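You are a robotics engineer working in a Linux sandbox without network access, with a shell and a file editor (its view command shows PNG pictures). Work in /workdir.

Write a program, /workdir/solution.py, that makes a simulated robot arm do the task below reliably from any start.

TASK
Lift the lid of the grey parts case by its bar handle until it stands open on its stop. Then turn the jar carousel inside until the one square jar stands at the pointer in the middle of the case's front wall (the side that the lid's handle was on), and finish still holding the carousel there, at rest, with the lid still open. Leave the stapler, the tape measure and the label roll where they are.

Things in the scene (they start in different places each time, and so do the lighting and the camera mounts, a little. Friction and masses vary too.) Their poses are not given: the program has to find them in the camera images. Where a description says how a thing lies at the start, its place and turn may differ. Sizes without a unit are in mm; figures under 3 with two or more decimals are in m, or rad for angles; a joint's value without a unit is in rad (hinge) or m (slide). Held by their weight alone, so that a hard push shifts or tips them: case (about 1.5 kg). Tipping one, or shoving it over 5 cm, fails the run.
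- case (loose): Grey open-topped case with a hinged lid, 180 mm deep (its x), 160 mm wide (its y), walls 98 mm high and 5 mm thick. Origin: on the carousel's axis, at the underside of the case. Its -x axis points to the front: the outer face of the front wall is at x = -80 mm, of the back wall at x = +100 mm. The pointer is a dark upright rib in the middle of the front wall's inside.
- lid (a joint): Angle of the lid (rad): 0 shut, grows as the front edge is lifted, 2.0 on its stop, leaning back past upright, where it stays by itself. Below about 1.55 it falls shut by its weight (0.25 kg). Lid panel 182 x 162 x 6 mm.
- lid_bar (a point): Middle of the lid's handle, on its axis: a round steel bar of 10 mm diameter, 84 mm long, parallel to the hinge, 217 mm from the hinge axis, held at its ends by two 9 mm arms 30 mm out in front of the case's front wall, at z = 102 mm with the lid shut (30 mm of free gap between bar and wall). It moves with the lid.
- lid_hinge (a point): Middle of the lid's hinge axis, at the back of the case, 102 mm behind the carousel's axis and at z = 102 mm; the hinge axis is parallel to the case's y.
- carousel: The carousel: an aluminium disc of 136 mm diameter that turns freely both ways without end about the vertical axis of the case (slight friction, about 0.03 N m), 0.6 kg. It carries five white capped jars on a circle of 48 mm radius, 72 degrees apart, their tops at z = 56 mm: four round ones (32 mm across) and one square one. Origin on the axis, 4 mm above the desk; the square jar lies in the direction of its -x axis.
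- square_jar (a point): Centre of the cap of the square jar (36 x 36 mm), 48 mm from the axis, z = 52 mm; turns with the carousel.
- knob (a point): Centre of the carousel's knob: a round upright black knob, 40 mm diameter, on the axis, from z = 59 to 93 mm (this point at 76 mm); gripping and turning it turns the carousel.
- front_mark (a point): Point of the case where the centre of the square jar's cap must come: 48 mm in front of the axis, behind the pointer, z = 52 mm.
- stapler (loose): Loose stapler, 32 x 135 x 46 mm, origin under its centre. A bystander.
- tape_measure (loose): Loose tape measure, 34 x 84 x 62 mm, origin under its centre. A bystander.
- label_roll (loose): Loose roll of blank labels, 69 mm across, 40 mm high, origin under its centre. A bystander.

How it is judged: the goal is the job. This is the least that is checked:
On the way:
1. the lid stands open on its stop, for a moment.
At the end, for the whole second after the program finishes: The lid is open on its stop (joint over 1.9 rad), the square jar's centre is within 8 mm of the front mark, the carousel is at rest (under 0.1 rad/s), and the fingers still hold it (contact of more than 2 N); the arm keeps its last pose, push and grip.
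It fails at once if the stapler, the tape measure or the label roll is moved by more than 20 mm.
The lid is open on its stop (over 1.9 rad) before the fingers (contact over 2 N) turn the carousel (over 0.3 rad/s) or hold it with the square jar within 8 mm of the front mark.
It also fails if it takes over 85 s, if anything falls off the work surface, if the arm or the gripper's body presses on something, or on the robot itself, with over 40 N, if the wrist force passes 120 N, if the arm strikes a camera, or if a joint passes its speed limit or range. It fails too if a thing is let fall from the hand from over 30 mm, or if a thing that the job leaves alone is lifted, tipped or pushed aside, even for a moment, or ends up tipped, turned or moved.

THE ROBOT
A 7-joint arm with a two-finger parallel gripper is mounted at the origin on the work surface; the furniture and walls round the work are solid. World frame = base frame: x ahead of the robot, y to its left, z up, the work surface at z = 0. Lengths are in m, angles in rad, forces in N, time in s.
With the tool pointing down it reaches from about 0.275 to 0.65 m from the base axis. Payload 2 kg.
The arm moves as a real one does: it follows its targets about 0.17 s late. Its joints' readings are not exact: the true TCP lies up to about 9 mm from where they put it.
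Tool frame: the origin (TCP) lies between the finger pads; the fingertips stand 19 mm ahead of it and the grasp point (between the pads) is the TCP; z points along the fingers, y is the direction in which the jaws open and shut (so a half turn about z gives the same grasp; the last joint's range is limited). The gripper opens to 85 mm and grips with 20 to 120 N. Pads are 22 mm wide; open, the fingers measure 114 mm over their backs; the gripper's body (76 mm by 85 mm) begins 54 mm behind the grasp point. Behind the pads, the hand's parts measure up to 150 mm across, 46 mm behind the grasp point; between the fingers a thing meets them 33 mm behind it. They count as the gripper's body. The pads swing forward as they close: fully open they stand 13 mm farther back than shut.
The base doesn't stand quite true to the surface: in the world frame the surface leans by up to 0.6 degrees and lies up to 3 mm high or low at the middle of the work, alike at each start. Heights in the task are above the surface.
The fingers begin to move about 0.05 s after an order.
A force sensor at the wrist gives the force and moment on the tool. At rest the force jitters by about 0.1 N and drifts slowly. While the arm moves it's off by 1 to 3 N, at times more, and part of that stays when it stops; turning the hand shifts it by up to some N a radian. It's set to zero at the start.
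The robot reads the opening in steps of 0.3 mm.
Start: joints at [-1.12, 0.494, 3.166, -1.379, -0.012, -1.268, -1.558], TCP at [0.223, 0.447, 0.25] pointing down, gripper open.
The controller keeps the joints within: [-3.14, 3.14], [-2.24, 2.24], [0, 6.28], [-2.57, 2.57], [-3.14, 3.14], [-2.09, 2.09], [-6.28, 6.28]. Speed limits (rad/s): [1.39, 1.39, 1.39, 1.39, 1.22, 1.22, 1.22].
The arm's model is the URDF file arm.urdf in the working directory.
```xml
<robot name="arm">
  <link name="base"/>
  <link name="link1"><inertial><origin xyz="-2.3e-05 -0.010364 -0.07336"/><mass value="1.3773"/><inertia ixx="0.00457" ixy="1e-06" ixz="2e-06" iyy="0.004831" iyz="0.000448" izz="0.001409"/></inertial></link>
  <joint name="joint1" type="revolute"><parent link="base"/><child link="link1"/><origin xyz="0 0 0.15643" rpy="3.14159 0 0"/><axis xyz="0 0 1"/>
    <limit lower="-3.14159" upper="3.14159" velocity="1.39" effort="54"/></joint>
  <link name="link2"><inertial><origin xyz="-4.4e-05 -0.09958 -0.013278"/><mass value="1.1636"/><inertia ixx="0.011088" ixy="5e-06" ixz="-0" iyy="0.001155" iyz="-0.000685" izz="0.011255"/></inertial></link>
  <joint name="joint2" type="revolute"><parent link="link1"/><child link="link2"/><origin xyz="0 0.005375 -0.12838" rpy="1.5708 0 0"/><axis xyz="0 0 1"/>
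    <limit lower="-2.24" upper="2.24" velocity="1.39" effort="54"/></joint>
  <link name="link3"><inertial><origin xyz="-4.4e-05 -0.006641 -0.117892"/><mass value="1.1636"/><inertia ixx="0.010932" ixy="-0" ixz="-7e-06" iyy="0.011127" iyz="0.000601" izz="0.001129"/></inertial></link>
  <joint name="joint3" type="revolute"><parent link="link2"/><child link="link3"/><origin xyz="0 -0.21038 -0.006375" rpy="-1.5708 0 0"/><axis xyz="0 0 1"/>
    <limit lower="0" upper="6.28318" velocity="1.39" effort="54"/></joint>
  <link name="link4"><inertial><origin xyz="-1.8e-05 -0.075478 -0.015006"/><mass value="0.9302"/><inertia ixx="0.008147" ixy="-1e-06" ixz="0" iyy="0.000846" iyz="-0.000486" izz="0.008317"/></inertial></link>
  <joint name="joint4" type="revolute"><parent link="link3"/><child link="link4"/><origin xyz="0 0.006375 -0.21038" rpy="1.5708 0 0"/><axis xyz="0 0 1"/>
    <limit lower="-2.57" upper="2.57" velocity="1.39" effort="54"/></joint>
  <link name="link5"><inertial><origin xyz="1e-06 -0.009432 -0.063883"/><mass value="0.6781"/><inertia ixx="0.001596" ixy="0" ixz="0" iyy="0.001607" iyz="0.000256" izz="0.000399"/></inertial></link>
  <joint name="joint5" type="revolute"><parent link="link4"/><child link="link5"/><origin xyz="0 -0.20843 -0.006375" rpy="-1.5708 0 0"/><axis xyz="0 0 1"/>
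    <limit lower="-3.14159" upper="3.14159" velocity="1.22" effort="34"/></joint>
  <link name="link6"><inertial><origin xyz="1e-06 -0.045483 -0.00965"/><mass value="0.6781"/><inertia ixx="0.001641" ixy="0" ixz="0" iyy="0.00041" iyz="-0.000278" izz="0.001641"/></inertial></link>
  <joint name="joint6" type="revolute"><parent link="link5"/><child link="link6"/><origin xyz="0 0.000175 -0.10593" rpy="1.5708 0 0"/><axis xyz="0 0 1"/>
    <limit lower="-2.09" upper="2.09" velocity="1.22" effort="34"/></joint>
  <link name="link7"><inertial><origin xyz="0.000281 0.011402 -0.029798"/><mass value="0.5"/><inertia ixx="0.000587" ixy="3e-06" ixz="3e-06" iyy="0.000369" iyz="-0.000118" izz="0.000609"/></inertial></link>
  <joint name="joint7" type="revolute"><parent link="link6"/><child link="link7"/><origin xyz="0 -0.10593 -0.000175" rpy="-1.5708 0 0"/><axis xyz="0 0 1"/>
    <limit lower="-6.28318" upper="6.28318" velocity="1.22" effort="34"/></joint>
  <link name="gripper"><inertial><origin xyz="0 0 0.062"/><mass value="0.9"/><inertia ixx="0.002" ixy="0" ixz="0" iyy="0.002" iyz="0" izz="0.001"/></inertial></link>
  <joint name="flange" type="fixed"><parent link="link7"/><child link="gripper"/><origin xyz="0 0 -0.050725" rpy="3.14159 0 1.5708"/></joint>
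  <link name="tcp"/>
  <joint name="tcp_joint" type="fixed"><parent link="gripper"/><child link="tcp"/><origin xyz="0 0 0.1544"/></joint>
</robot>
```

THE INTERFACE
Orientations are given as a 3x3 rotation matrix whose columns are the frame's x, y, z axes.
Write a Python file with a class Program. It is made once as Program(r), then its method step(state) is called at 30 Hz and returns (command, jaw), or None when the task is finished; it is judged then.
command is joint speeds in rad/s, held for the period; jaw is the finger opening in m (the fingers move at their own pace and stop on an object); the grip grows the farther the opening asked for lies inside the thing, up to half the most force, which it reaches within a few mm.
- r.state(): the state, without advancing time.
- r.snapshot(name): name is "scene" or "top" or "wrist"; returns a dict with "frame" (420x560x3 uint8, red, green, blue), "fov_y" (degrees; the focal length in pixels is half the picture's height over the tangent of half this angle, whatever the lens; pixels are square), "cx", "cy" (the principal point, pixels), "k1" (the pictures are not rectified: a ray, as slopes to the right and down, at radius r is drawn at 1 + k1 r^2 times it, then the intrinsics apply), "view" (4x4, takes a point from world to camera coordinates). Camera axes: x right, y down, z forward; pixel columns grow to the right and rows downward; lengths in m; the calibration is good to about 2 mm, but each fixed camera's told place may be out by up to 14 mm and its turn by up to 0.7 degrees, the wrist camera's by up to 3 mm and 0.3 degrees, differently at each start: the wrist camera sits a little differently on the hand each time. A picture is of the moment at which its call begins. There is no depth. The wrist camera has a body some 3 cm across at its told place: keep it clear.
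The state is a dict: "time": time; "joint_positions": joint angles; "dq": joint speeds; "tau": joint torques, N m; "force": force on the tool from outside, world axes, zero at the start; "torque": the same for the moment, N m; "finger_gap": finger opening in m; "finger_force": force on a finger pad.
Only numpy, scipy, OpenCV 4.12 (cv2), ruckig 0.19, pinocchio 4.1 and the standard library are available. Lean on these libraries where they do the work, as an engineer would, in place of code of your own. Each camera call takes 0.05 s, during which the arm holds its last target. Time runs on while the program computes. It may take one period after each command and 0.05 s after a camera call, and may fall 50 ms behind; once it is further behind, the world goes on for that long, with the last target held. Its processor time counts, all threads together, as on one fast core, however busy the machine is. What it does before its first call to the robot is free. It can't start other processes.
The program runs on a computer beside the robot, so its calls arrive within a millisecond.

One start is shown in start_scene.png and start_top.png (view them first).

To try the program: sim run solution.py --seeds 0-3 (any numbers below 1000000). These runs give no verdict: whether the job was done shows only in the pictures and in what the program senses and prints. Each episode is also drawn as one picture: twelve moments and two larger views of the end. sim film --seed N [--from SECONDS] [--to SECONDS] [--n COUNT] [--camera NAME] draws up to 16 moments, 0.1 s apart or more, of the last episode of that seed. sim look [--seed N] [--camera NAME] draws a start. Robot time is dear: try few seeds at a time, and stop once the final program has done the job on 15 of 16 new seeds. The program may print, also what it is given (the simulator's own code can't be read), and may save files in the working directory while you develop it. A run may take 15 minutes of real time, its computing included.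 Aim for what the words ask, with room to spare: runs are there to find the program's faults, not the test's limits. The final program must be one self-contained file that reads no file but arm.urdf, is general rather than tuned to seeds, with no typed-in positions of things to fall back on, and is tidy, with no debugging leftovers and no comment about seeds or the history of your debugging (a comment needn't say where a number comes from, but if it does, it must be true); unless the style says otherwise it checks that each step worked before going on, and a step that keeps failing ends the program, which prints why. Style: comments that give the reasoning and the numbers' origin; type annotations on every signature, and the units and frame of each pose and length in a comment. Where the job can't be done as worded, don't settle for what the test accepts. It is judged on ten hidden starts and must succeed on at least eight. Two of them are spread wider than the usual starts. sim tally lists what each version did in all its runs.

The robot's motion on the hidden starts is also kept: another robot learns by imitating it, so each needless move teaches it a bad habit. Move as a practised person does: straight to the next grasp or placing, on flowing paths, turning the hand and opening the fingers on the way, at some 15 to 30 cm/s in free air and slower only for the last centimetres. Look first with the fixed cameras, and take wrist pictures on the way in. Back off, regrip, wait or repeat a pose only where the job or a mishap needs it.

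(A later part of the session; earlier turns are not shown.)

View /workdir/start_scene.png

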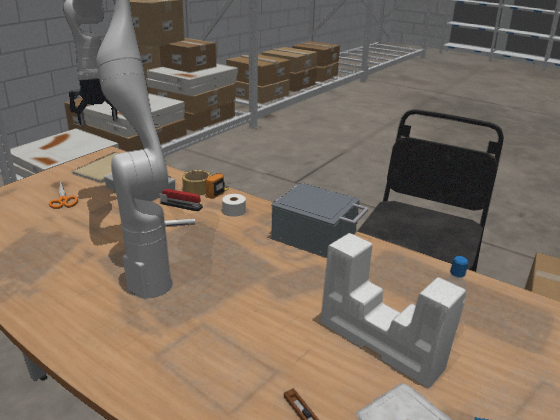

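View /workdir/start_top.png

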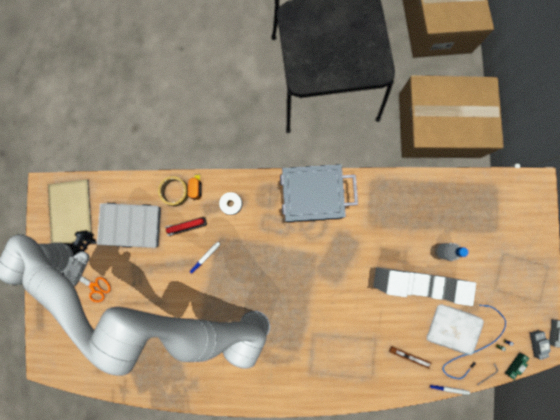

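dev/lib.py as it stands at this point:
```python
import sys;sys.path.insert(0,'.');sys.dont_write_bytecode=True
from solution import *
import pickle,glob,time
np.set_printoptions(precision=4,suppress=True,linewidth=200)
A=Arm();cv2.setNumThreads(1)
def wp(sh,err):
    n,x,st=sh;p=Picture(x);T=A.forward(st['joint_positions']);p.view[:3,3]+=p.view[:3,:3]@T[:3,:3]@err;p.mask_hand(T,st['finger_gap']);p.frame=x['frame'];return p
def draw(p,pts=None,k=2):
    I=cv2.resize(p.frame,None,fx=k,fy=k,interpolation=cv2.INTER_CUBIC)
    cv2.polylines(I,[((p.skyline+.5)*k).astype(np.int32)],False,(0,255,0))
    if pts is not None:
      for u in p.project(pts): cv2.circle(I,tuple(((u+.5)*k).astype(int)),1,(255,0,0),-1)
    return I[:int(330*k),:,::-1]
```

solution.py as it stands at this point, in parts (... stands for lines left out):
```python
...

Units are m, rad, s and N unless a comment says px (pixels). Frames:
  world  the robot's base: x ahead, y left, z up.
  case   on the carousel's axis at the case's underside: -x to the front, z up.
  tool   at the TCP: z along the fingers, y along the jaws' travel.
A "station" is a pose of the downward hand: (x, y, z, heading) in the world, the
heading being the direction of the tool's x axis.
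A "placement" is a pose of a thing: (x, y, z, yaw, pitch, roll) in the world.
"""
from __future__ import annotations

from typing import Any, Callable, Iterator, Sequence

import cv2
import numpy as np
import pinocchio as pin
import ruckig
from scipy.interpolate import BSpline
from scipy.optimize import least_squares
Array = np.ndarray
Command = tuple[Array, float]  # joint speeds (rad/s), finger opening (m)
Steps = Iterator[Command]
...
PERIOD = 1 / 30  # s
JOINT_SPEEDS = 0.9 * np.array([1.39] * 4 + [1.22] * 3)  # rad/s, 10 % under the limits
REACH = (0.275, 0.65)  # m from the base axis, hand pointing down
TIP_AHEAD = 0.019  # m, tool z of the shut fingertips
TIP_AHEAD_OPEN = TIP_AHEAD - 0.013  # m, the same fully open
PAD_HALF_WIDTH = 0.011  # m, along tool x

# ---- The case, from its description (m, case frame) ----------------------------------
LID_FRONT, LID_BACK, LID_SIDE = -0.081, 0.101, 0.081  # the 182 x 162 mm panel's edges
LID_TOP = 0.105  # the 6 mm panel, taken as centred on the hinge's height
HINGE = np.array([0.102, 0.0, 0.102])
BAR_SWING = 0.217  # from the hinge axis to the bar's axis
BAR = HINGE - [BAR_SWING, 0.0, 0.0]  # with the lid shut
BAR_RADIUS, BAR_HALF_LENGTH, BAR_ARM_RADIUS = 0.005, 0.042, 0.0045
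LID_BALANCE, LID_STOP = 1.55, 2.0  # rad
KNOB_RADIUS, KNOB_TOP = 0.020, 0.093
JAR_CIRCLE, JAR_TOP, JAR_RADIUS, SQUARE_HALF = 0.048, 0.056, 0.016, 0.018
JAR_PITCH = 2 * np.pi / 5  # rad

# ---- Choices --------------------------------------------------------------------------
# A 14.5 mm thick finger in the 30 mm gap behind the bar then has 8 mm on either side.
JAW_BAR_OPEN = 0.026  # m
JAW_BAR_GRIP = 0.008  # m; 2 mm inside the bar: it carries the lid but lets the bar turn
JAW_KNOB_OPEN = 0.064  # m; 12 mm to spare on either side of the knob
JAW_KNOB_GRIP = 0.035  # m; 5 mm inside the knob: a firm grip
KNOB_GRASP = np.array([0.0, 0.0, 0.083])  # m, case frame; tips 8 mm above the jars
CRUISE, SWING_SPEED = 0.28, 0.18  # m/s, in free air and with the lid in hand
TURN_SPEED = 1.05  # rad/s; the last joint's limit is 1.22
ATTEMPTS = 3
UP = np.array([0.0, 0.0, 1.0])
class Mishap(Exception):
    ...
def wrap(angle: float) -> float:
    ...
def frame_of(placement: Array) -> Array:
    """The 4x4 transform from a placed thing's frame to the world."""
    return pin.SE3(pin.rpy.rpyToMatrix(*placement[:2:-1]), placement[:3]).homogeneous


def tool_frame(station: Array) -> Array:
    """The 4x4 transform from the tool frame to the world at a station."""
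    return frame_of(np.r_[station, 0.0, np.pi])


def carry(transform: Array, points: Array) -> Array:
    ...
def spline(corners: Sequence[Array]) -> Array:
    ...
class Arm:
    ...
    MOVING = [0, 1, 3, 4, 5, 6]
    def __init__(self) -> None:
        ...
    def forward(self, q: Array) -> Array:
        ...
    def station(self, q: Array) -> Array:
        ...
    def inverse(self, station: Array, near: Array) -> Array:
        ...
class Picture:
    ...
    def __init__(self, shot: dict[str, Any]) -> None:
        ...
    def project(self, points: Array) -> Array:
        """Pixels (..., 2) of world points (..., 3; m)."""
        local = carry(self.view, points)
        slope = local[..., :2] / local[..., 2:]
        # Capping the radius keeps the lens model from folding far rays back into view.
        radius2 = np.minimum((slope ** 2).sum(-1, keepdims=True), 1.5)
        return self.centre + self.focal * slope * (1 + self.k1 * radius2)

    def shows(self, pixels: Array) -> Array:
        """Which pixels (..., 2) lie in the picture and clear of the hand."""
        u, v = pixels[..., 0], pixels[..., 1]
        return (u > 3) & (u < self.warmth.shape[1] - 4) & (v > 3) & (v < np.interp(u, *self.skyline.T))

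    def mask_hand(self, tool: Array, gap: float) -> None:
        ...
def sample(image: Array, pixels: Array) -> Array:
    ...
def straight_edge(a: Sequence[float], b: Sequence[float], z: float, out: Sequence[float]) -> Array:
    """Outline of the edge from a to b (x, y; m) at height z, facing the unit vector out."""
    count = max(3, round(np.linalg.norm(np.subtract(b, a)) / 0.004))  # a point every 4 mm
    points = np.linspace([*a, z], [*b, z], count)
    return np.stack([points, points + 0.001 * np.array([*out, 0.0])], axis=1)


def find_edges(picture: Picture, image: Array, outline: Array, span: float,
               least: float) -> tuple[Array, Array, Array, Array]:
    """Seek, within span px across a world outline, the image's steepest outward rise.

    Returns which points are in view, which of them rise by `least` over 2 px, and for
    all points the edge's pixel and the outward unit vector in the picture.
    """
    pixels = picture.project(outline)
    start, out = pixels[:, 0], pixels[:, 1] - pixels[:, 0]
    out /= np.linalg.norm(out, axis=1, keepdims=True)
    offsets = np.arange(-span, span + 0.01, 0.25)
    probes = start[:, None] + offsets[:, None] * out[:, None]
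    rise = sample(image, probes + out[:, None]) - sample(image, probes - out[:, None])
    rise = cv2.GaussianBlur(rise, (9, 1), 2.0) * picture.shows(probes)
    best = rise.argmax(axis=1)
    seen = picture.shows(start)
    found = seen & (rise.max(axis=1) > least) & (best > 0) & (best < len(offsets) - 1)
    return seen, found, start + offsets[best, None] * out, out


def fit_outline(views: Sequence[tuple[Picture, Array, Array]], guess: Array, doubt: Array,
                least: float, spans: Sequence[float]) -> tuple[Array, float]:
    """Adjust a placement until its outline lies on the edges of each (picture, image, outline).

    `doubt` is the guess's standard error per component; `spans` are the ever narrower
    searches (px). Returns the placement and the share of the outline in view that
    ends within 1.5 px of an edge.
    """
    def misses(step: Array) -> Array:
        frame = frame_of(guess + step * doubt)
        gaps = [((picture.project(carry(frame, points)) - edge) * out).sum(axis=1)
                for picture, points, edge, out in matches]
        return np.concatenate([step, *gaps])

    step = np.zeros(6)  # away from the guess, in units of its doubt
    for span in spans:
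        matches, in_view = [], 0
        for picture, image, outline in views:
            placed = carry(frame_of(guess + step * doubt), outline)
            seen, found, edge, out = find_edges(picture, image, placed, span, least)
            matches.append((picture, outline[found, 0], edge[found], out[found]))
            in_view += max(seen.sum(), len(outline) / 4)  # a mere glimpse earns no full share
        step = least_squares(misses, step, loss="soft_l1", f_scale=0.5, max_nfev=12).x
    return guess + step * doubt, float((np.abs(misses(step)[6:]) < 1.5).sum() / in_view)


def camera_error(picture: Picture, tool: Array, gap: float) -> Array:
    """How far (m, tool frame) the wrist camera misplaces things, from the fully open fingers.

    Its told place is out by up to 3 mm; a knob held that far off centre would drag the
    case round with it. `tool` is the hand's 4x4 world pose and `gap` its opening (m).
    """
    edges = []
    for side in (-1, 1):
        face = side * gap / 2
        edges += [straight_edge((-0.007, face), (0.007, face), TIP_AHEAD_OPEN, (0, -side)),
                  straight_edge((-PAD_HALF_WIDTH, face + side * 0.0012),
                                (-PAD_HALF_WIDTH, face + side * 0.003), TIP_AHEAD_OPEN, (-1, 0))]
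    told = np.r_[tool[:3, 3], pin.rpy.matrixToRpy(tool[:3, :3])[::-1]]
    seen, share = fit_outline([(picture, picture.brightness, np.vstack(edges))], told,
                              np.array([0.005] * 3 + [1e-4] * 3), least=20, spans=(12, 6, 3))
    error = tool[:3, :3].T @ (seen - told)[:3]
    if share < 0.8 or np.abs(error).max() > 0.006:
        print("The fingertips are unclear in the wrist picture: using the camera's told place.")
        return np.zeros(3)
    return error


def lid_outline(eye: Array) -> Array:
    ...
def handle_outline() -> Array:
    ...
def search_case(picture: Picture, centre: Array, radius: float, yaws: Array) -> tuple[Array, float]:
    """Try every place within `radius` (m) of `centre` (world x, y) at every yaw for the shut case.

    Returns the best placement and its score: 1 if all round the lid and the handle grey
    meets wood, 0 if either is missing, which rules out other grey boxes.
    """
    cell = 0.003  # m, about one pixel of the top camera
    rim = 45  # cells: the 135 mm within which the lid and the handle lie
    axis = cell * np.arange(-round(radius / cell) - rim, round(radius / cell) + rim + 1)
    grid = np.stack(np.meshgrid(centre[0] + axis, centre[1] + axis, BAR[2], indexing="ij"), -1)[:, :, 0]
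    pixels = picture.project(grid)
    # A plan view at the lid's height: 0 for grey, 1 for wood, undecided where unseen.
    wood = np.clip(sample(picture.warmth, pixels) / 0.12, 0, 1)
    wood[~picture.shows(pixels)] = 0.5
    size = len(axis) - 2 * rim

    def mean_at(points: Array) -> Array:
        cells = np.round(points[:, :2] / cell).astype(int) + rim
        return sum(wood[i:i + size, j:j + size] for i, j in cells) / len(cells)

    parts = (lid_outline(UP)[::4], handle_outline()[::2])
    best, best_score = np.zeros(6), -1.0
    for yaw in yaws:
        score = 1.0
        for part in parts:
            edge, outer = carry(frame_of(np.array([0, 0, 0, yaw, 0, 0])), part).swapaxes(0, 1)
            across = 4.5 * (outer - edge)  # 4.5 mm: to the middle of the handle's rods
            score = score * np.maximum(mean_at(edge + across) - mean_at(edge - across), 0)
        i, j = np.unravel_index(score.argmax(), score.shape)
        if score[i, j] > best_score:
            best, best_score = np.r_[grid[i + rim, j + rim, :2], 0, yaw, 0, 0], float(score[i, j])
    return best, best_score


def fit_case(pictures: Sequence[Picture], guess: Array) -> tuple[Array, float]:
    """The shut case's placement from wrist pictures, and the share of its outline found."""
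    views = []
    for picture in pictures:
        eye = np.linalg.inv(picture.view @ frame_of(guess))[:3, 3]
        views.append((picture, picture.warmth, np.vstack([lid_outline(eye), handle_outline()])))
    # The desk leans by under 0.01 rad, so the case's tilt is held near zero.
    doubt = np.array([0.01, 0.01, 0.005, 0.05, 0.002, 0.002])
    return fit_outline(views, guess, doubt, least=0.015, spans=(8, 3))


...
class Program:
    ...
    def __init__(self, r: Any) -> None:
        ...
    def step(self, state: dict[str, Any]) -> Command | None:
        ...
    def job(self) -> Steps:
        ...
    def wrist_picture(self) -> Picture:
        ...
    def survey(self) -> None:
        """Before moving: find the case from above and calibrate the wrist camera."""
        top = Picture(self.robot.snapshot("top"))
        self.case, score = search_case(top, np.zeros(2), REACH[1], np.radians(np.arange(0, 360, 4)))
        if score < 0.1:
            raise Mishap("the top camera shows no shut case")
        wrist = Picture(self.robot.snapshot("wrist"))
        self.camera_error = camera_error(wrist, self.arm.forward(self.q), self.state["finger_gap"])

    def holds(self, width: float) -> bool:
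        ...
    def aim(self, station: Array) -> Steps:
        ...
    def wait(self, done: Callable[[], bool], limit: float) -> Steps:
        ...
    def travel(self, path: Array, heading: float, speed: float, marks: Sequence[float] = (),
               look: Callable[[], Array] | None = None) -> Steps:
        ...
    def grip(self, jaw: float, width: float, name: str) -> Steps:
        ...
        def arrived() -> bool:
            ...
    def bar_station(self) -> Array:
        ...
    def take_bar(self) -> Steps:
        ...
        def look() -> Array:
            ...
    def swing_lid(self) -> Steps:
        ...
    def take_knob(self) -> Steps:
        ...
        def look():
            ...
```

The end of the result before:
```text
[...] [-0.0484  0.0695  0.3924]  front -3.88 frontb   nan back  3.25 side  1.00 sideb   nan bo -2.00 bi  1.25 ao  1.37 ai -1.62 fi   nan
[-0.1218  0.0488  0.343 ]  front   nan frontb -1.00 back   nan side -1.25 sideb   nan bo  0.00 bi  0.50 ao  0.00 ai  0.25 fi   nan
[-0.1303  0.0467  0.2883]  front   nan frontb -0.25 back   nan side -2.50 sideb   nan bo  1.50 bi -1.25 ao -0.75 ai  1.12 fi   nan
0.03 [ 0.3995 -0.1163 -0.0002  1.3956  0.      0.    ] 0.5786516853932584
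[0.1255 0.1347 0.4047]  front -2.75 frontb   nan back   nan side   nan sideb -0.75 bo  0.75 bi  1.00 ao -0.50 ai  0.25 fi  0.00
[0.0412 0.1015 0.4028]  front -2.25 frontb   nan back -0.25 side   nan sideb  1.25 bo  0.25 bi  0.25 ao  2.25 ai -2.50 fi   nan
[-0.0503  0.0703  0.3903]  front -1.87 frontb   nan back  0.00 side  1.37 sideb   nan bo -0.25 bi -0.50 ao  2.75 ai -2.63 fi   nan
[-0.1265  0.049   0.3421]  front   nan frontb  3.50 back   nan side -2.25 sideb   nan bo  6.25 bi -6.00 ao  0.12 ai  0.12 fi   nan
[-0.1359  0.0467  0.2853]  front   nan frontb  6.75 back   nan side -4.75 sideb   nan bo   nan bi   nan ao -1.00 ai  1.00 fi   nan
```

```bash
cd /workdir; python - <<'E'
s=open('solution.py').read()
def R(a,b):
    global s
    assert s.count(a)==1,a
    s=s.replace(a,b)
R('is a pose of a thing: (x, y, z, yaw, pitch, roll) in the world.','is a pose of an upright thing: (x, y, z, yaw) in the world. The desk\'s\nlean (0.6 degrees at most: 2 mm over the lid) is left out.')
R('pin.rpy.rpyToMatrix(*placement[:2:-1])','pin.rpy.rpyToMatrix(0.0, 0.0, placement[3])')
R('frame_of(np.r_[station, 0.0, np.pi])','frame_of(station) @ np.diag([1.0, -1.0, -1.0, 1.0])')
s=s.replace('np.zeros(6)','np.zeros(4)')
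R('misses(step)[6:]','misses(step)[4:]')
a=s.index('    told = np.r_');b=s.index('    if share < 0.8 or')
s=s[:a]+'''    picture = Picture({**shot, "view": shot["view"] @ tool})  # so the fit is in the tool frame
    seen, share = fit_outline([(picture, picture.brightness, np.vstack(edges))], np.zeros(4),
                              np.array([0.005, 0.005, 0.005, 0.005]), least=20, spans=(12, 6, 3))
    error = seen[:3]
'''+s[b:]
R('def camera_error(picture: Picture,','def camera_error(shot: dict[str, Any],')
R('wrist = Picture(self.robot.snapshot("wrist"))','wrist = self.robot.snapshot("wrist")')
R('''    # The desk leans by under 0.01 rad, so the case's tilt is held near zero.
    doubt = np.array([0.01, 0.01, 0.005, 0.05, 0.002, 0.002])
    return fit_outline(views, guess, doubt,''','''    return fit_outline(views, guess, np.array([0.01, 0.01, 0.003, 0.05]),''')
a=s.index('    size = len(axis)');b=s.index('    return best, best_score')
s=s[:a]+'''    # To save time, only the places most like a lid-sized grey patch on wood are tried.
    patch = (cv2.blur(wood, (85, 85)) - cv2.blur(wood, (45, 45)))[rim:-rim, rim:-rim]
    rows, columns = np.unravel_index(np.argsort(-patch, axis=None)[:3000], patch.shape)
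    places = (rows + rim) * len(axis) + columns + rim  # indices into the flattened plan

    def mean_at(points: Array) -> Array:
        offsets = np.round(points[:, :2] / cell).astype(int) @ [len(axis), 1]
        return wood.take(offsets[:, None] + places).mean(axis=0)

    parts = (lid_outline(UP)[::4], handle_outline()[::2])
    best, best_score = np.zeros(4), -1.0
    for yaw in yaws:
        score = np.ones(len(places))
        for part in parts:
            edge, outer = carry(frame_of(np.array([0, 0, 0, yaw])), part).swapaxes(0, 1)
            across = 4.5 * (outer - edge)  # 4.5 mm: to the middle of the handle's rods
            score *= np.maximum(mean_at(edge + across) - mean_at(edge - across), 0)
        if score.max() > best_score:
            best = np.r_[grid.reshape(-1, 3)[places[score.argmax()], :2], 0.0, yaw]
            best_score = float(score.max())
'''+s[b:]
R('if score < 0.1:','if score < 0.2:  # in trial pictures the case scored over 0.4, other things under 0.16')
open('solution.py','w').write(s)
E
cat > dev/go.sh <<'E'
cd /workdir; cat solution.py dev/wrap.py > dev/logged.py; sim run dev/logged.py --seeds $1
E
cat > dev/trace.py <<'E'
from lib import *
d=pickle.load(open(sys.argv[1],'rb'));t0,t1,k=map(float,sys.argv[2:5])
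C=np.linalg.inv(frame_of(d['case']))
for st,tg,jaw in d['log'][::int(k)]:
    if t0<=st['time']<=t1:
        h=A.station(st['joint_positions']);p=carry(C,h[:3]);r=p-HINGE
        print('%.2f'%st['time'],(p*1e3).round(1),'h %.2f th %.3f'%(h[3],np.arctan2(r[2],-r[0])),'F',(C[:3,:3]@st['force']).round(1),'M',(C[:3,:3]@st['torque']).round(2),'jaw %.1f gap %.1f ff %.1f'%(jaw*1e3,st['finger_gap']*1e3,st['finger_force']))
E
cat > dev/pics.py <<'E'
from lib import *
d=pickle.load(open(sys.argv[1],'rb'));I=[x['frame'] for n,x,st in d['shots'][2:]]
while len(I)%3:I.append(I[0]*0)
cv2.imwrite('dev/m.png',np.vstack([np.hstack(I[i:i+3]) for i in range(0,len(I),3)])[:,:,::-1])
E
sh dev/go.sh 3; f=$(ls -t dev/log_*|head -1); python dev/trace.py $f 3.3 20 3; python dev/pics.py $f
```

View /workdir/dev/m.png

```text
seed 3: ran (12.1 s)
  peaks (forces smoothed over 0.04 s; joint_speed as a share of its limit): {'wrist_N': 13.42, 'joint_speed': 0.59}
  printed:
    search_case (array([ 0.399 , -0.141 ,  0.    ,  1.3963]), 0.7964471633073096) 84 ms
    camera_error [ 0.0008 -0.0003 -0.0022] 20 ms
    search_case (array([ 0.396 , -0.126 ,  0.    ,  1.3614]), 0.2574382417023955) 4 ms
    fit_case (array([ 0.3997, -0.1234,  0.003 ,  1.3662]), 0.9473684210526315) 8 ms
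    fit_case (array([ 0.3995, -0.1244, -0.001 ,  1.3805]), 0.9862068965517241) 12 ms
    dev/log_68054.pkl
seed 3 drawn, picture: /workdir/pics/film_4_3.png
1 run
3.30 [-104.3    4.4  204.5] h -0.20 th 0.461 F [-0.8 -0.8  0.4] M [ 0.04 -0.04  0.  ] jaw 26.0 gap 26.0 ff 0.0
3.40 [-109.3    2.   186.1] h -0.20 th 0.379 F [-1.2  0.6 -0.5] M [ 0.02 -0.03 -0.01] jaw 26.0 gap 26.0 ff 0.0
3.50 [-112.5    0.7  166.8] h -0.19 th 0.293 F [-1.4  0.6 -0.2] M [ 0.03 -0.04 -0.01] jaw 26.0 gap 26.0 ff 0.0
3.60 [-114.1    0.3  149.7] h -0.19 th 0.217 F [-0.6  0.8  0.3] M [ 0.03 -0.05  0.  ] jaw 26.0 gap 26.0 ff 0.0
3.70 [-114.7    0.2  135.5] h -0.19 th 0.153 F [-0.  -0.9 -0.4] M [ 0.04 -0.05 -0.01] jaw 26.0 gap 26.0 ff 0.0
3.80 [-114.9    0.2  123.9] h -0.19 th 0.101 F [ 0.8 -0.6 -0.7] M [ 0.05 -0.05 -0.01] jaw 26.0 gap 26.0 ff 0.0
3.90 [-114.9    0.2  114.9] h -0.19 th 0.059 F [-0.2 -0.4 -0.1] M [ 0.04 -0.05 -0.01] jaw 26.0 gap 26.0 ff 0.0
4.00 [-114.9    0.2  108.4] h -0.19 th 0.030 F [-1.1 -0.5  0.2] M [ 0.02 -0.06 -0.  ] jaw 26.0 gap 26.0 ff 0.0
4.10 [-114.9    0.2  104.4] h -0.19 th 0.011 F [-0.5 -0.  -0.1] M [ 0.03 -0.05  0.  ] jaw 8.0 gap 26.0 ff 0.0
4.20 [-115.     0.1  102.7] h -0.19 th 0.003 F [-0.3 -0.9 -0.3] M [ 0.03 -0.05  0.  ] jaw 8.0 gap 20.1 ff 0.0
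4.30 [-114.7    0.1  102.2] h -0.19 th 0.001 F [0.2 1.3 2.5] M [ 0.22 -0.2   0.03] jaw 8.0 gap 8.8 ff 31.5
4.40 [-114.7    0.1  102.3] h -0.19 th 0.001 F [0.1 0.5 1. ] M [ 0.16 -0.18  0.02] jaw 8.0 gap 8.8 ff 32.9
4.50 [-114.7    0.2  102.7] h -0.19 th 0.003 F [-0.2 -0.2 -1.9] M [-0.04 -0.08  0.02] jaw 8.0 gap 8.8 ff 32.7
4.60 [-114.6    0.2  105.9] h -0.19 th 0.018 F [-0.2 -0.7 -2.2] M [-0.12  0.02  0.02] jaw 8.0 gap 8.8 ff 32.7
4.70 [-114.4    0.3  113.7] h -0.19 th 0.054 F [-0.3 -1.3 -2.2] M [-0.1   0.18  0.03] jaw 8.0 gap 8.8 ff 32.6
4.80 [-113.4    0.4  126.2] h -0.19 th 0.112 F [-1.2 -0.3 -5.7] M [-0.03  0.31  0.03] jaw 8.0 gap 8.8 ff 32.6
4.90 [-111.1    0.5  141.9] h -0.19 th 0.185 F [-0.7  1.3 -4.1] M [0.13 0.48 0.05] jaw 8.0 gap 8.8 ff 32.4
5.00 [-107.4    0.7  158.8] h -0.19 th 0.265 F [-2.5  0.9 -3.4] M [0.28 0.52 0.03] jaw 8.0 gap 8.8 ff 32.3
5.10 [-102.3    0.9  175.7] h -0.19 th 0.346 F [-3.9  1.8 -2.7] M [0.4  0.64 0.05] jaw 8.0 gap 8.8 ff 32.1
5.20 [-95.8   1.  192.3] h -0.19 th 0.428 F [-3.6  2.5 -2.5] M [0.46 0.71 0.06] jaw 8.0 gap 8.8 ff 32.0
5.30 [-87.8   1.  208.4] h -0.19 th 0.511 F [-3.5  0.9 -2.8] M [0.44 0.78 0.07] jaw 8.0 gap 8.8 ff 31.9
5.40 [-78.6   0.9 223.8] h -0.19 th 0.593 F [-2.6  1.8 -0.3] M [0.48 0.83 0.09] jaw 8.0 gap 8.8 ff 31.9
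5.50 [-68.    0.8 238.3] h -0.19 th 0.676 F [-4.3  2.3 -1.4] M [0.54 0.93 0.1 ] jaw 8.0 gap 8.8 ff 31.7
5.60 [-56.3   0.7 251.9] h -0.19 th 0.758 F [-3.6  1.9 -0.3] M [0.47 0.89 0.1 ] jaw 8.0 gap 8.8 ff 31.6
5.70 [-43.3   0.6 264.4] h -0.19 th 0.841 F [-2.8  3.1  1.7] M [0.48 0.91 0.1 ] jaw 8.0 gap 8.8 ff 31.4
5.80 [-29.4   0.4 275.9] h -0.19 th 0.924 F [-5.5  2.6  0.9] M [0.53 1.21 0.09] jaw 8.0 gap 8.8 ff 31.4
5.90 [-14.7   0.3 286.2] h -0.19 th 1.006 F [-3.9  4.   1.7] M [0.5  1.04 0.06] jaw 8.0 gap 8.8 ff 31.3
6.00 [  0.8   0.1 295.3] h -0.19 th 1.089 F [-5.   3.5  1.8] M [0.49 1.11 0.05] jaw 8.0 gap 8.8 ff 31.1
6.10 [ 16.9  -0.2 303.2] h -0.19 th 1.171 F [-5.8  1.4  4.3] M [0.47 1.16 0.03] jaw 8.0 gap 8.8 ff 30.9
6.20 [ 33.5  -0.4 310. ] h -0.19 th 1.253 F [-7.3  3.   7.2] M [0.55 1.27 0.01] jaw 8.0 gap 8.8 ff 30.9
6.30 [ 50.9  -0.5 315.3] h -0.19 th 1.336 F [-3.2  3.6  6.2] M [0.45 0.92 0.03] jaw 8.0 gap 8.8 ff 31.5
6.40 [ 68.9  -0.6 319. ] h -0.19 th 1.420 F [-3.   3.5 10.2] M [0.9  1.17 0.  ] jaw 8.0 gap 8.8 ff 32.1
6.50 [ 87.3  -0.6 321.2] h -0.19 th 1.504 F [-3.6  3.5 14.1] M [ 0.84  0.83 -0.01] jaw 8.0 gap 8.8 ff 32.7
6.60 [106.   -0.7 321.9] h -0.19 th 1.589 F [-2.   2.4 10.5] M [ 0.52  0.47 -0.01] jaw 8.0 gap 8.8 ff 32.4
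6.70 [124.4  -0.8 321. ] h -0.19 th 1.673 F [ 0.7  4.1 12.5] M [ 0.72  0.35 -0.03] jaw 8.0 gap 8.8 ff 33.0
6.80 [141.3  -0.9 318.8] h -0.19 th 1.750 F [0.2 1.3 9.9] M [ 0.44  0.06 -0.03] jaw 8.0 gap 8.8 ff 33.4
6.90 [155.7  -0.9 315.8] h -0.19 th 1.817 F [ 1.4  0.5 10.3] M [ 0.33 -0.13 -0.05] jaw 8.0 gap 8.8 ff 33.5
7.00 [167.5  -0.9 312.6] h -0.19 th 1.872 F [ 1.2 -0.3  8.1] M [ 0.11 -0.18 -0.06] jaw 8.0 gap 8.8 ff 33.6
7.10 [176.7  -1.  309.6] h -0.19 th 1.916 F [ 2.7 -0.7  9.4] M [ 0.11 -0.25 -0.05] jaw 8.0 gap 8.8 ff 33.7
7.20 [183.3  -1.  307.2] h -0.19 th 1.948 F [ 1.9 -0.2  8.6] M [ 0.02 -0.27 -0.05] jaw 8.0 gap 8.8 ff 33.7
7.30 [187.4  -1.  305.6] h -0.19 th 1.968 F [ 2.2 -0.5  8.3] M [-0.02 -0.35 -0.06] jaw 8.0 gap 8.8 ff 33.8
7.40 [189.4  -1.  304.8] h -0.19 th 1.978 F [ 2.2 -0.2  8.3] M [-0.03 -0.32 -0.07] jaw 8.0 gap 8.8 ff 33.8
7.50 [190.   -1.  304.5] h -0.19 th 1.981 F [ 2.1 -0.5  8.7] M [-0.01 -0.3  -0.07] jaw 8.0 gap 8.8 ff 33.8
7.60 [190.1  -1.  304.5] h -0.19 th 1.981 F [ 1.9 -0.1  8.8] M [ 0.01 -0.3  -0.06] jaw 8.0 gap 8.8 ff 33.8
7.75 [190.   -1.  304.4] h -0.19 th 1.981 F [ 0.3 -0.5  1.2] M [-0.09 -0.19 -0.02] jaw 64.0 gap 10.2 ff 1.2
7.85 [188.9  -0.2 302.2] h -0.19 th 1.980 F [-1.  -0.  -0.6] M [ 0.03 -0.14 -0.01] jaw 64.0 gap 24.3 ff 0.3
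7.95 [188.5   0.1 301.4] h -0.19 th 1.980 F [-0.4  0.1 -0. ] M [ 0.04 -0.05 -0.  ] jaw 64.0 gap 39.3 ff 0.0
8.05 [188.4   0.1 302. ] h -0.19 th 1.978 F [-0.6 -0.3 -0.3] M [ 0.04 -0.06 -0.01] jaw 64.0 gap 54.3 ff 0.0
8.15 [188.2   0.1 305.3] h -0.19 th 1.972 F [-0.6 -0.1 -0.6] M [ 0.04 -0.06  0.01] jaw 64.0 gap 64.0 ff 0.0
8.25 [187.8   0.2 313.1] h -0.19 th 1.957 F [ 0.5  1.  -1.1] M [ 0.04 -0.08  0.01] jaw 64.0 gap 64.0 ff 0.0
8.35 [183.7   0.1 325.2] h -0.19 th 1.922 F [ 1.3 -0.9  0.8] M [ 0.05 -0.18  0.01] jaw 64.0 gap 64.0 ff 0.0
8.45 [170.   -0.3 335.4] h -0.19 th 1.854 F [ 0.6 -0.7  1.1] M [ 0.03 -0.15 -0.  ] jaw 64.0 gap 64.0 ff 0.0
8.55 [147.6  -0.6 339.9] h -0.19 th 1.760 F [ 0.5 -1.5  0.2] M [ 0.04 -0.1  -0.01] jaw 64.0 gap 64.0 ff 0.0
8.65 [121.3  -0.9 339.6] h -0.19 th 1.652 F [ 1.4 -0.3  1.8] M [ 0.04 -0.07  0.  ] jaw 64.0 gap 64.0 ff 0.0
8.75 [ 94.2  -1.  335.2] h -0.19 th 1.537 F [-0.   0.2 -0.6] M [ 0.04 -0.05 -0.01] jaw 64.0 gap 64.0 ff 0.0
8.90 [ 56.2  -0.9 321.1] h -0.19 th 1.365 F [-3.5 -1.4 -1.8] M [0.05 0.09 0.  ] jaw 64.0 gap 64.0 ff 0.0
9.00 [ 39.   -0.7 309.8] h -0.19 th 1.276 F [-1.3 -1.6  0.8] M [ 0.04 -0.05 -0.  ] jaw 64.0 gap 64.0 ff 0.0
9.10 [ 24.1  -1.  292.1] h -0.19 th 1.182 F [ 0.3 -2.3  0.3] M [ 0.02 -0.01 -0.  ] jaw 64.0 gap 64.0 ff 0.0
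9.25 [ 10.   -0.4 262. ] h -0.19 th 1.049 F [-0.4  0.6  1. ] M [ 0.04 -0.01 -0.01] jaw 64.0 gap 64.0 ff 0.0
9.35 [  5.5  -0.6 242.7] h -0.19 th 0.970 F [-0.8  0.5  0.7] M [ 0.04 -0.03 -0.01] jaw 64.0 gap 64.0 ff 0.0
9.50 [  2.   -0.1 213.3] h -0.19 th 0.839 F [-2.  -1.3  0.9] M [ 0.05 -0.06  0.  ] jaw 64.0 gap 64.0 ff 0.0
9.60 [  1.   -0.2 198.2] h -0.19 th 0.761 F [-0.9 -0.1  1.2] M [ 0.02 -0.06 -0.01] jaw 64.0 gap 64.0 ff 0.0
9.75 [  0.3  -0.1 174.8] h -0.19 th 0.621 F [ 0.1 -1.1 -0.5] M [ 0.03 -0.05 -0.01] jaw 64.0 gap 64.0 ff 0.0
9.85 [  0.1   0.1 163.5] h -0.19 th 0.544 F [-1.3 -0.7  0.6] M [ 0.04 -0.04 -0.01] jaw 64.0 gap 64.0 ff 0.0
9.95 [  0.   -0.1 152.6] h -0.19 th 0.461 F [-0.7 -0.4  0.1] M [ 0.04 -0.05  0.  ] jaw 64.0 gap 64.0 ff 0.0
10.05 [  0.   -0.  142.5] h -0.19 th 0.378 F [ 0.5 -0.2 -1.1] M [ 0.05 -0.06 -0.  ] jaw 64.0 gap 64.0 ff 0.0
10.15 [  0.    0.1 134.2] h -0.19 th 0.306 F [-0.3  0.2 -0.9] M [ 0.04 -0.05  0.01] jaw 64.0 gap 64.0 ff 0.0
10.25 [  0.    0.2 128.3] h -0.19 th 0.252 F [-0.9 -0.5 -0.6] M [ 0.04 -0.04 -0.01] jaw 64.0 gap 64.0 ff 0.0
10.35 [  0.    0.2 124.9] h -0.19 th 0.221 F [-0.5  0.3 -0.6] M [ 0.03 -0.05 -0.01] jaw 64.0 gap 64.0 ff 0.0
10.45 [  0.    0.1 123.5] h -0.19 th 0.208 F [-0.5  0.4 -0.4] M [ 0.04 -0.05 -0.01] jaw 64.0 gap 64.0 ff 0.0
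10.55 [  0.    0.1 123.1] h -0.19 th 0.204 F [-0.3  0.2 -0.1] M [ 0.04 -0.06 -0.01] jaw 64.0 gap 64.0 ff 0.0
10.65 [  0.   0. 123.] h -0.19 th 0.203 F [-0.3  0.3 -0.4] M [ 0.04 -0.05  0.  ] jaw 64.0 gap 64.0 ff 0.0
```

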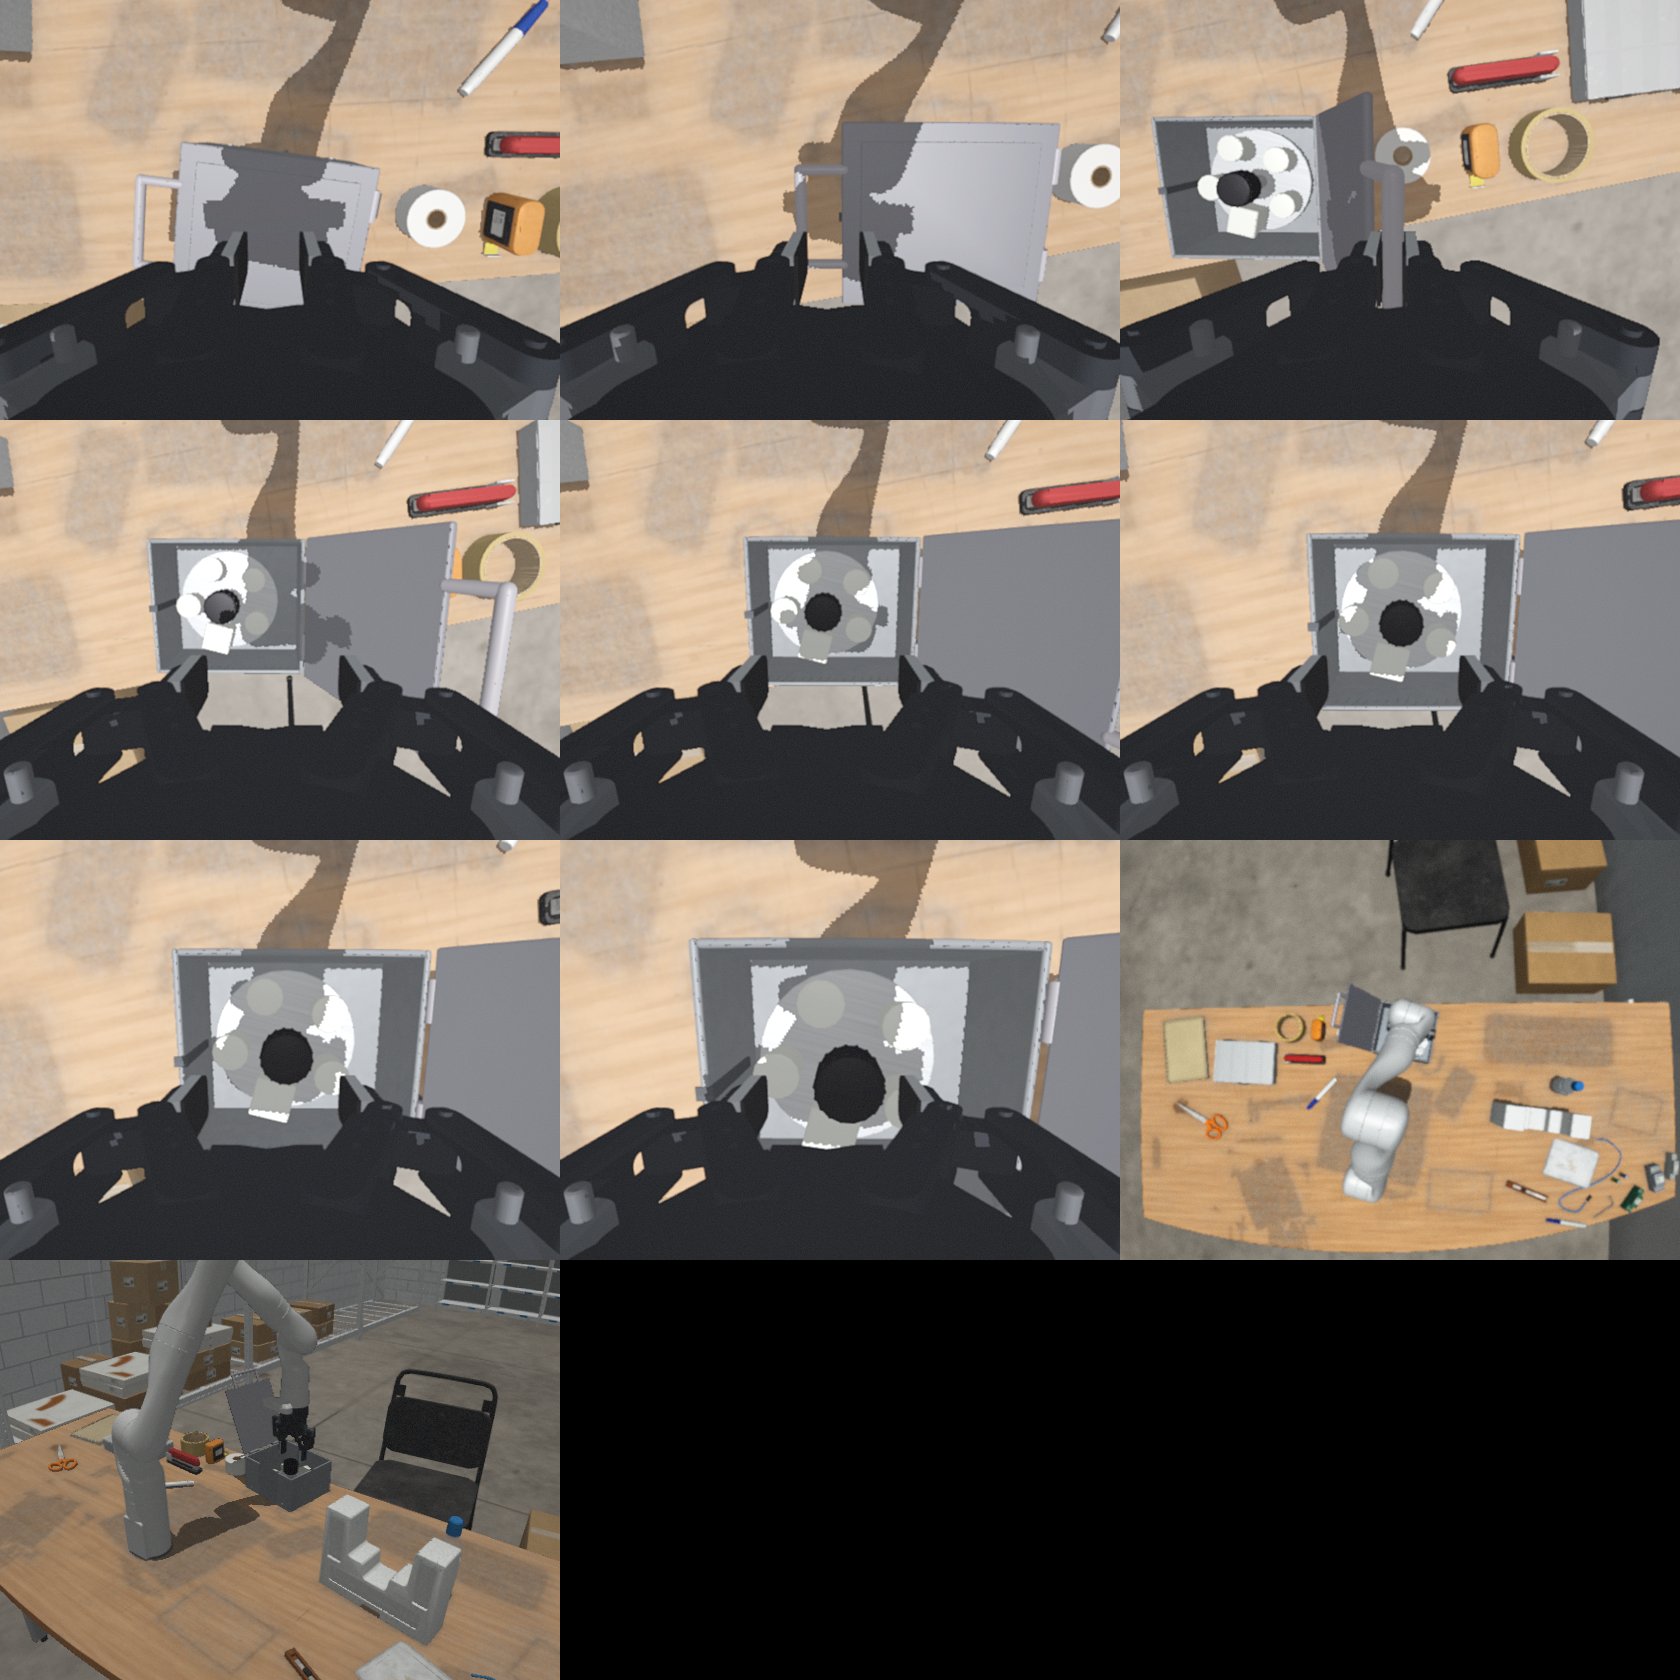

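```bash
cd /workdir; python - <<'E'
s=open('solution.py').read()
def R(a,b):
    global s
    assert s.count(a)==1,a
    s=s.replace(a,b)
R('''def find_edges(''','''def round_edge(centre: Sequence[float], radius: float) -> Array:
    """Outline of a level circle about `centre` (x, y, z; m)."""
    angles = np.linspace(0, 2 * np.pi, 36, endpoint=False)
    out = np.column_stack([np.cos(angles), np.sin(angles), 0 * angles])
    return centre + np.stack([radius * out, (radius + 0.001) * out], axis=1)


def find_edges(''')
R('''    def shows(self''','''    def eye(self, placement: Array) -> Array:
        """Where the camera is (m) in a placed thing's frame."""
        return np.linalg.inv(self.view @ frame_of(placement))[:3, 3]

    def shows(self''')
R('''    views = []
    for picture in pictures:
        eye = np.linalg.inv(picture.view @ frame_of(guess))[:3, 3]
        views.append((picture, picture.warmth, np.vstack([lid_outline(eye), handle_outline()])))
''','''    views = [(p, p.warmth, np.vstack([lid_outline(p.eye(guess)), handle_outline()])) for p in pictures]
''')
R('HINGE = np','WALL_FRONT, WALL_BACK, WALL_SIDE, WALL_TOP = -0.080, 0.100, 0.080, 0.098\nHINGE = np')
R('#CAROUSEL\n','''def fit_knob(picture: Picture, guess: Array) -> tuple[Array, float]:
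    """The open case's placement, slid to suit the black knob, and the share of that found."""
    top, foot = (round_edge((0, 0, z), KNOB_RADIUS) for z in (KNOB_TOP, KNOB_FOOT))
    # On the camera's side the knob's flank shows, so there its foot makes the outline.
    near = ((picture.eye(guess) - top[:, 0]) * (top[:, 1] - top[:, 0])).sum(axis=1) > 0
    outline = np.where(near[:, None, None], foot, top)
    # As a ratio, black against grey is a greater step than any shadow's edge.
    return fit_outline([(picture, np.log(picture.brightness + 10), outline)], guess,
                       np.array([0.02, 0.02, 1e-5, 1e-5]), least=0.15, spans=(18, 10, 4, 3))


def fit_rim(picture: Picture, guess: Array) -> tuple[Array, float]:
    """The open case's placement from its walls' tops, and the share of their outline found."""
    ends = WALL_FRONT + 0.006, WALL_BACK - 0.012  # m, short of the corners and the hinge
    sides = [((WALL_FRONT, -0.074), (WALL_FRONT, 0.074), (-1, 0)),
             ((ends[0], -WALL_SIDE), (ends[1], -WALL_SIDE), (0, -1)),
             ((ends[0], WALL_SIDE), (ends[1], WALL_SIDE), (0, 1))]
    eye = picture.eye(guess)
    # Seen from outside, a wall meets the desk's colour at its foot instead.
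    outline = np.vstack([straight_edge(a, b, WALL_TOP if np.dot(eye[:2] - a, out) < 0 else 0.0, out)
                         for a, b, out in sides])
    return fit_outline([(picture, picture.warmth, outline)], guess,
                       np.array([0.005, 0.005, 1e-5, 0.1]), least=0.015, spans=(12, 5, 3))


def jar_outline() -> Array:
    """The five caps' edges (m) in the carousel's frame, the square one on its -x axis."""
    rounds = [round_edge((-JAR_CIRCLE * np.cos(a), JAR_CIRCLE * np.sin(a), JAR_TOP), JAR_RADIUS)
              for a in JAR_PITCH * np.arange(1, 5)]
    side = straight_edge((SQUARE_HALF, -0.017), (SQUARE_HALF, 0.017), JAR_TOP, (1, 0))
    square = [carry(frame_of(np.array([-JAR_CIRCLE, 0, 0, a])), side) for a in np.pi / 2 * np.arange(4)]
    return np.vstack(rounds + square)


def jar_evidence(picture: Picture, case: Array, slack: float) -> Array:
    """For each carousel yaw in YAWS, how well (-1..1) the picture's edges follow the caps.

    White caps on bright metal have faint edges and shadows have strong ones, so only an
    edge's direction counts, once it stands above the noise. The carousel is tried on the
    axis of the placement `case` and `slack` (m) to each side of it.
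    """
    cell, half = 0.001, 85  # m, cells: a plan view of the carousel at the caps' height
    axis = cell * np.arange(-half, half + 1)
    grid = np.stack(np.meshgrid(axis, axis, JAR_TOP, indexing="ij"), -1)[:, :, 0] + case[:3]
    pixels = picture.project(grid)
    # Squaring a gradient, as a complex number, makes a rise and a fall count alike.
    squares = []
    for image, noise in ((picture.brightness, 1.5), (picture.warmth, 0.002)):  # noise per cell
        along_x, along_y = np.gradient(sample(image, pixels) / noise)
        squares.append((along_x + 1j * along_y) ** 2)
    field = (sum(squares) / (1 + sum(map(np.abs, squares))) * picture.shows(pixels)).astype(np.complex64)

    edge, outer = (jar_outline()[..., :2] @ [1, 1j] / cell).T
    turns = np.exp(1j * YAWS)[:, None]
    cells = np.round(edge * turns + half * (1 + 1j))
    places = (cells.real * len(axis) + cells.imag).astype(int)
    wanted = np.conj(((outer - edge) * turns) ** 2).astype(np.complex64)
    shifts = np.unique(np.round(np.linspace(-slack, slack, 3) / cell).astype(int))
    return np.max([(field.take(places + i * len(axis) + j) * wanted).real.mean(axis=1)
                   for i in shifts for j in shifts], axis=0)


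def pick_yaw(evidence: Array) -> tuple[float, float]:
    """The best supported yaw (rad, world), and its lead over another jar being the square one."""
    yaw = YAWS[evidence.argmax()]
    return float(yaw), float(evidence.max() - evidence[np.abs(wrap(YAWS - yaw)) > JAR_PITCH / 2].max())

''')
R('KNOB_RADIUS, KNOB_TOP = 0.020, 0.093','KNOB_RADIUS, KNOB_FOOT, KNOB_TOP = 0.020, 0.059, 0.093')
R('UP = np','YAWS = np.radians(np.arange(0, 360))  # rad, world: the carousel yaws tried\nUP = np')
open('solution.py','w').write(s)
E
cat > dev/t.py <<'E'
from lib import *
d=pickle.load(open('dev/log_68054.pkl','rb'));c=d['case'];print(c);I=[]
for sh in d['shots'][4:10]:
    p=wp(sh,d['err']);k,s=fit_knob(p,c);r,s2=fit_rim(p,k);t=time.time();e=jar_evidence(p,k,.001);y,l=pick_yaw(e)
    print(k,round(s,2),r,round(s2,2),np.degrees(y),e.max(),l,time.time()-t)
    I.append(draw(p,carry(frame_of(np.r_[k[:3],y]),jar_outline()[:,0]),2)[160:,:800])
cv2.imwrite('dev/m.png',np.vstack([np.hstack(I[i:i+2]) for i in(0,2,4)]))
E
python dev/t.py
```

View /workdir/dev/m.png

```text
[ 0.3995 -0.1244 -0.001   1.3805]
[ 0.4024 -0.1154 -0.001   1.3805] 0.53 [ 0.4035 -0.1172 -0.001   1.3741] 0.99 154.0 0.7035239 0.11996215581893921 0.0060498714447021484
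[ 0.4035 -0.1176 -0.001   1.3805] 0.81 [ 0.4038 -0.1167 -0.001   1.3783] 0.99 155.0 0.69430333 0.10756009817123413 0.006307840347290039
[ 0.4033 -0.117  -0.001   1.3805] 0.78 [ 0.4042 -0.1163 -0.001   1.375 ] 0.99 155.0 0.7235208 0.18558788299560547 0.006922483444213867
[ 0.4035 -0.1169 -0.001   1.3805] 0.72 [ 0.4048 -0.1161 -0.001   1.3764] 0.97 154.0 0.6636501 0.15916728973388672 0.0063626766204833984
[ 0.4024 -0.1165 -0.001   1.3805] 0.61 [ 0.405  -0.1159 -0.001   1.3757] 0.97 155.0 0.6153879 0.14237883687019348 0.006253480911254883
[ 0.4025 -0.1163 -0.001   1.3805] 0.53 [ 0.4054 -0.1155 -0.001   1.3756] 1.0 155.0 0.44035426 0.0468449592590332 0.00628209114074707
```

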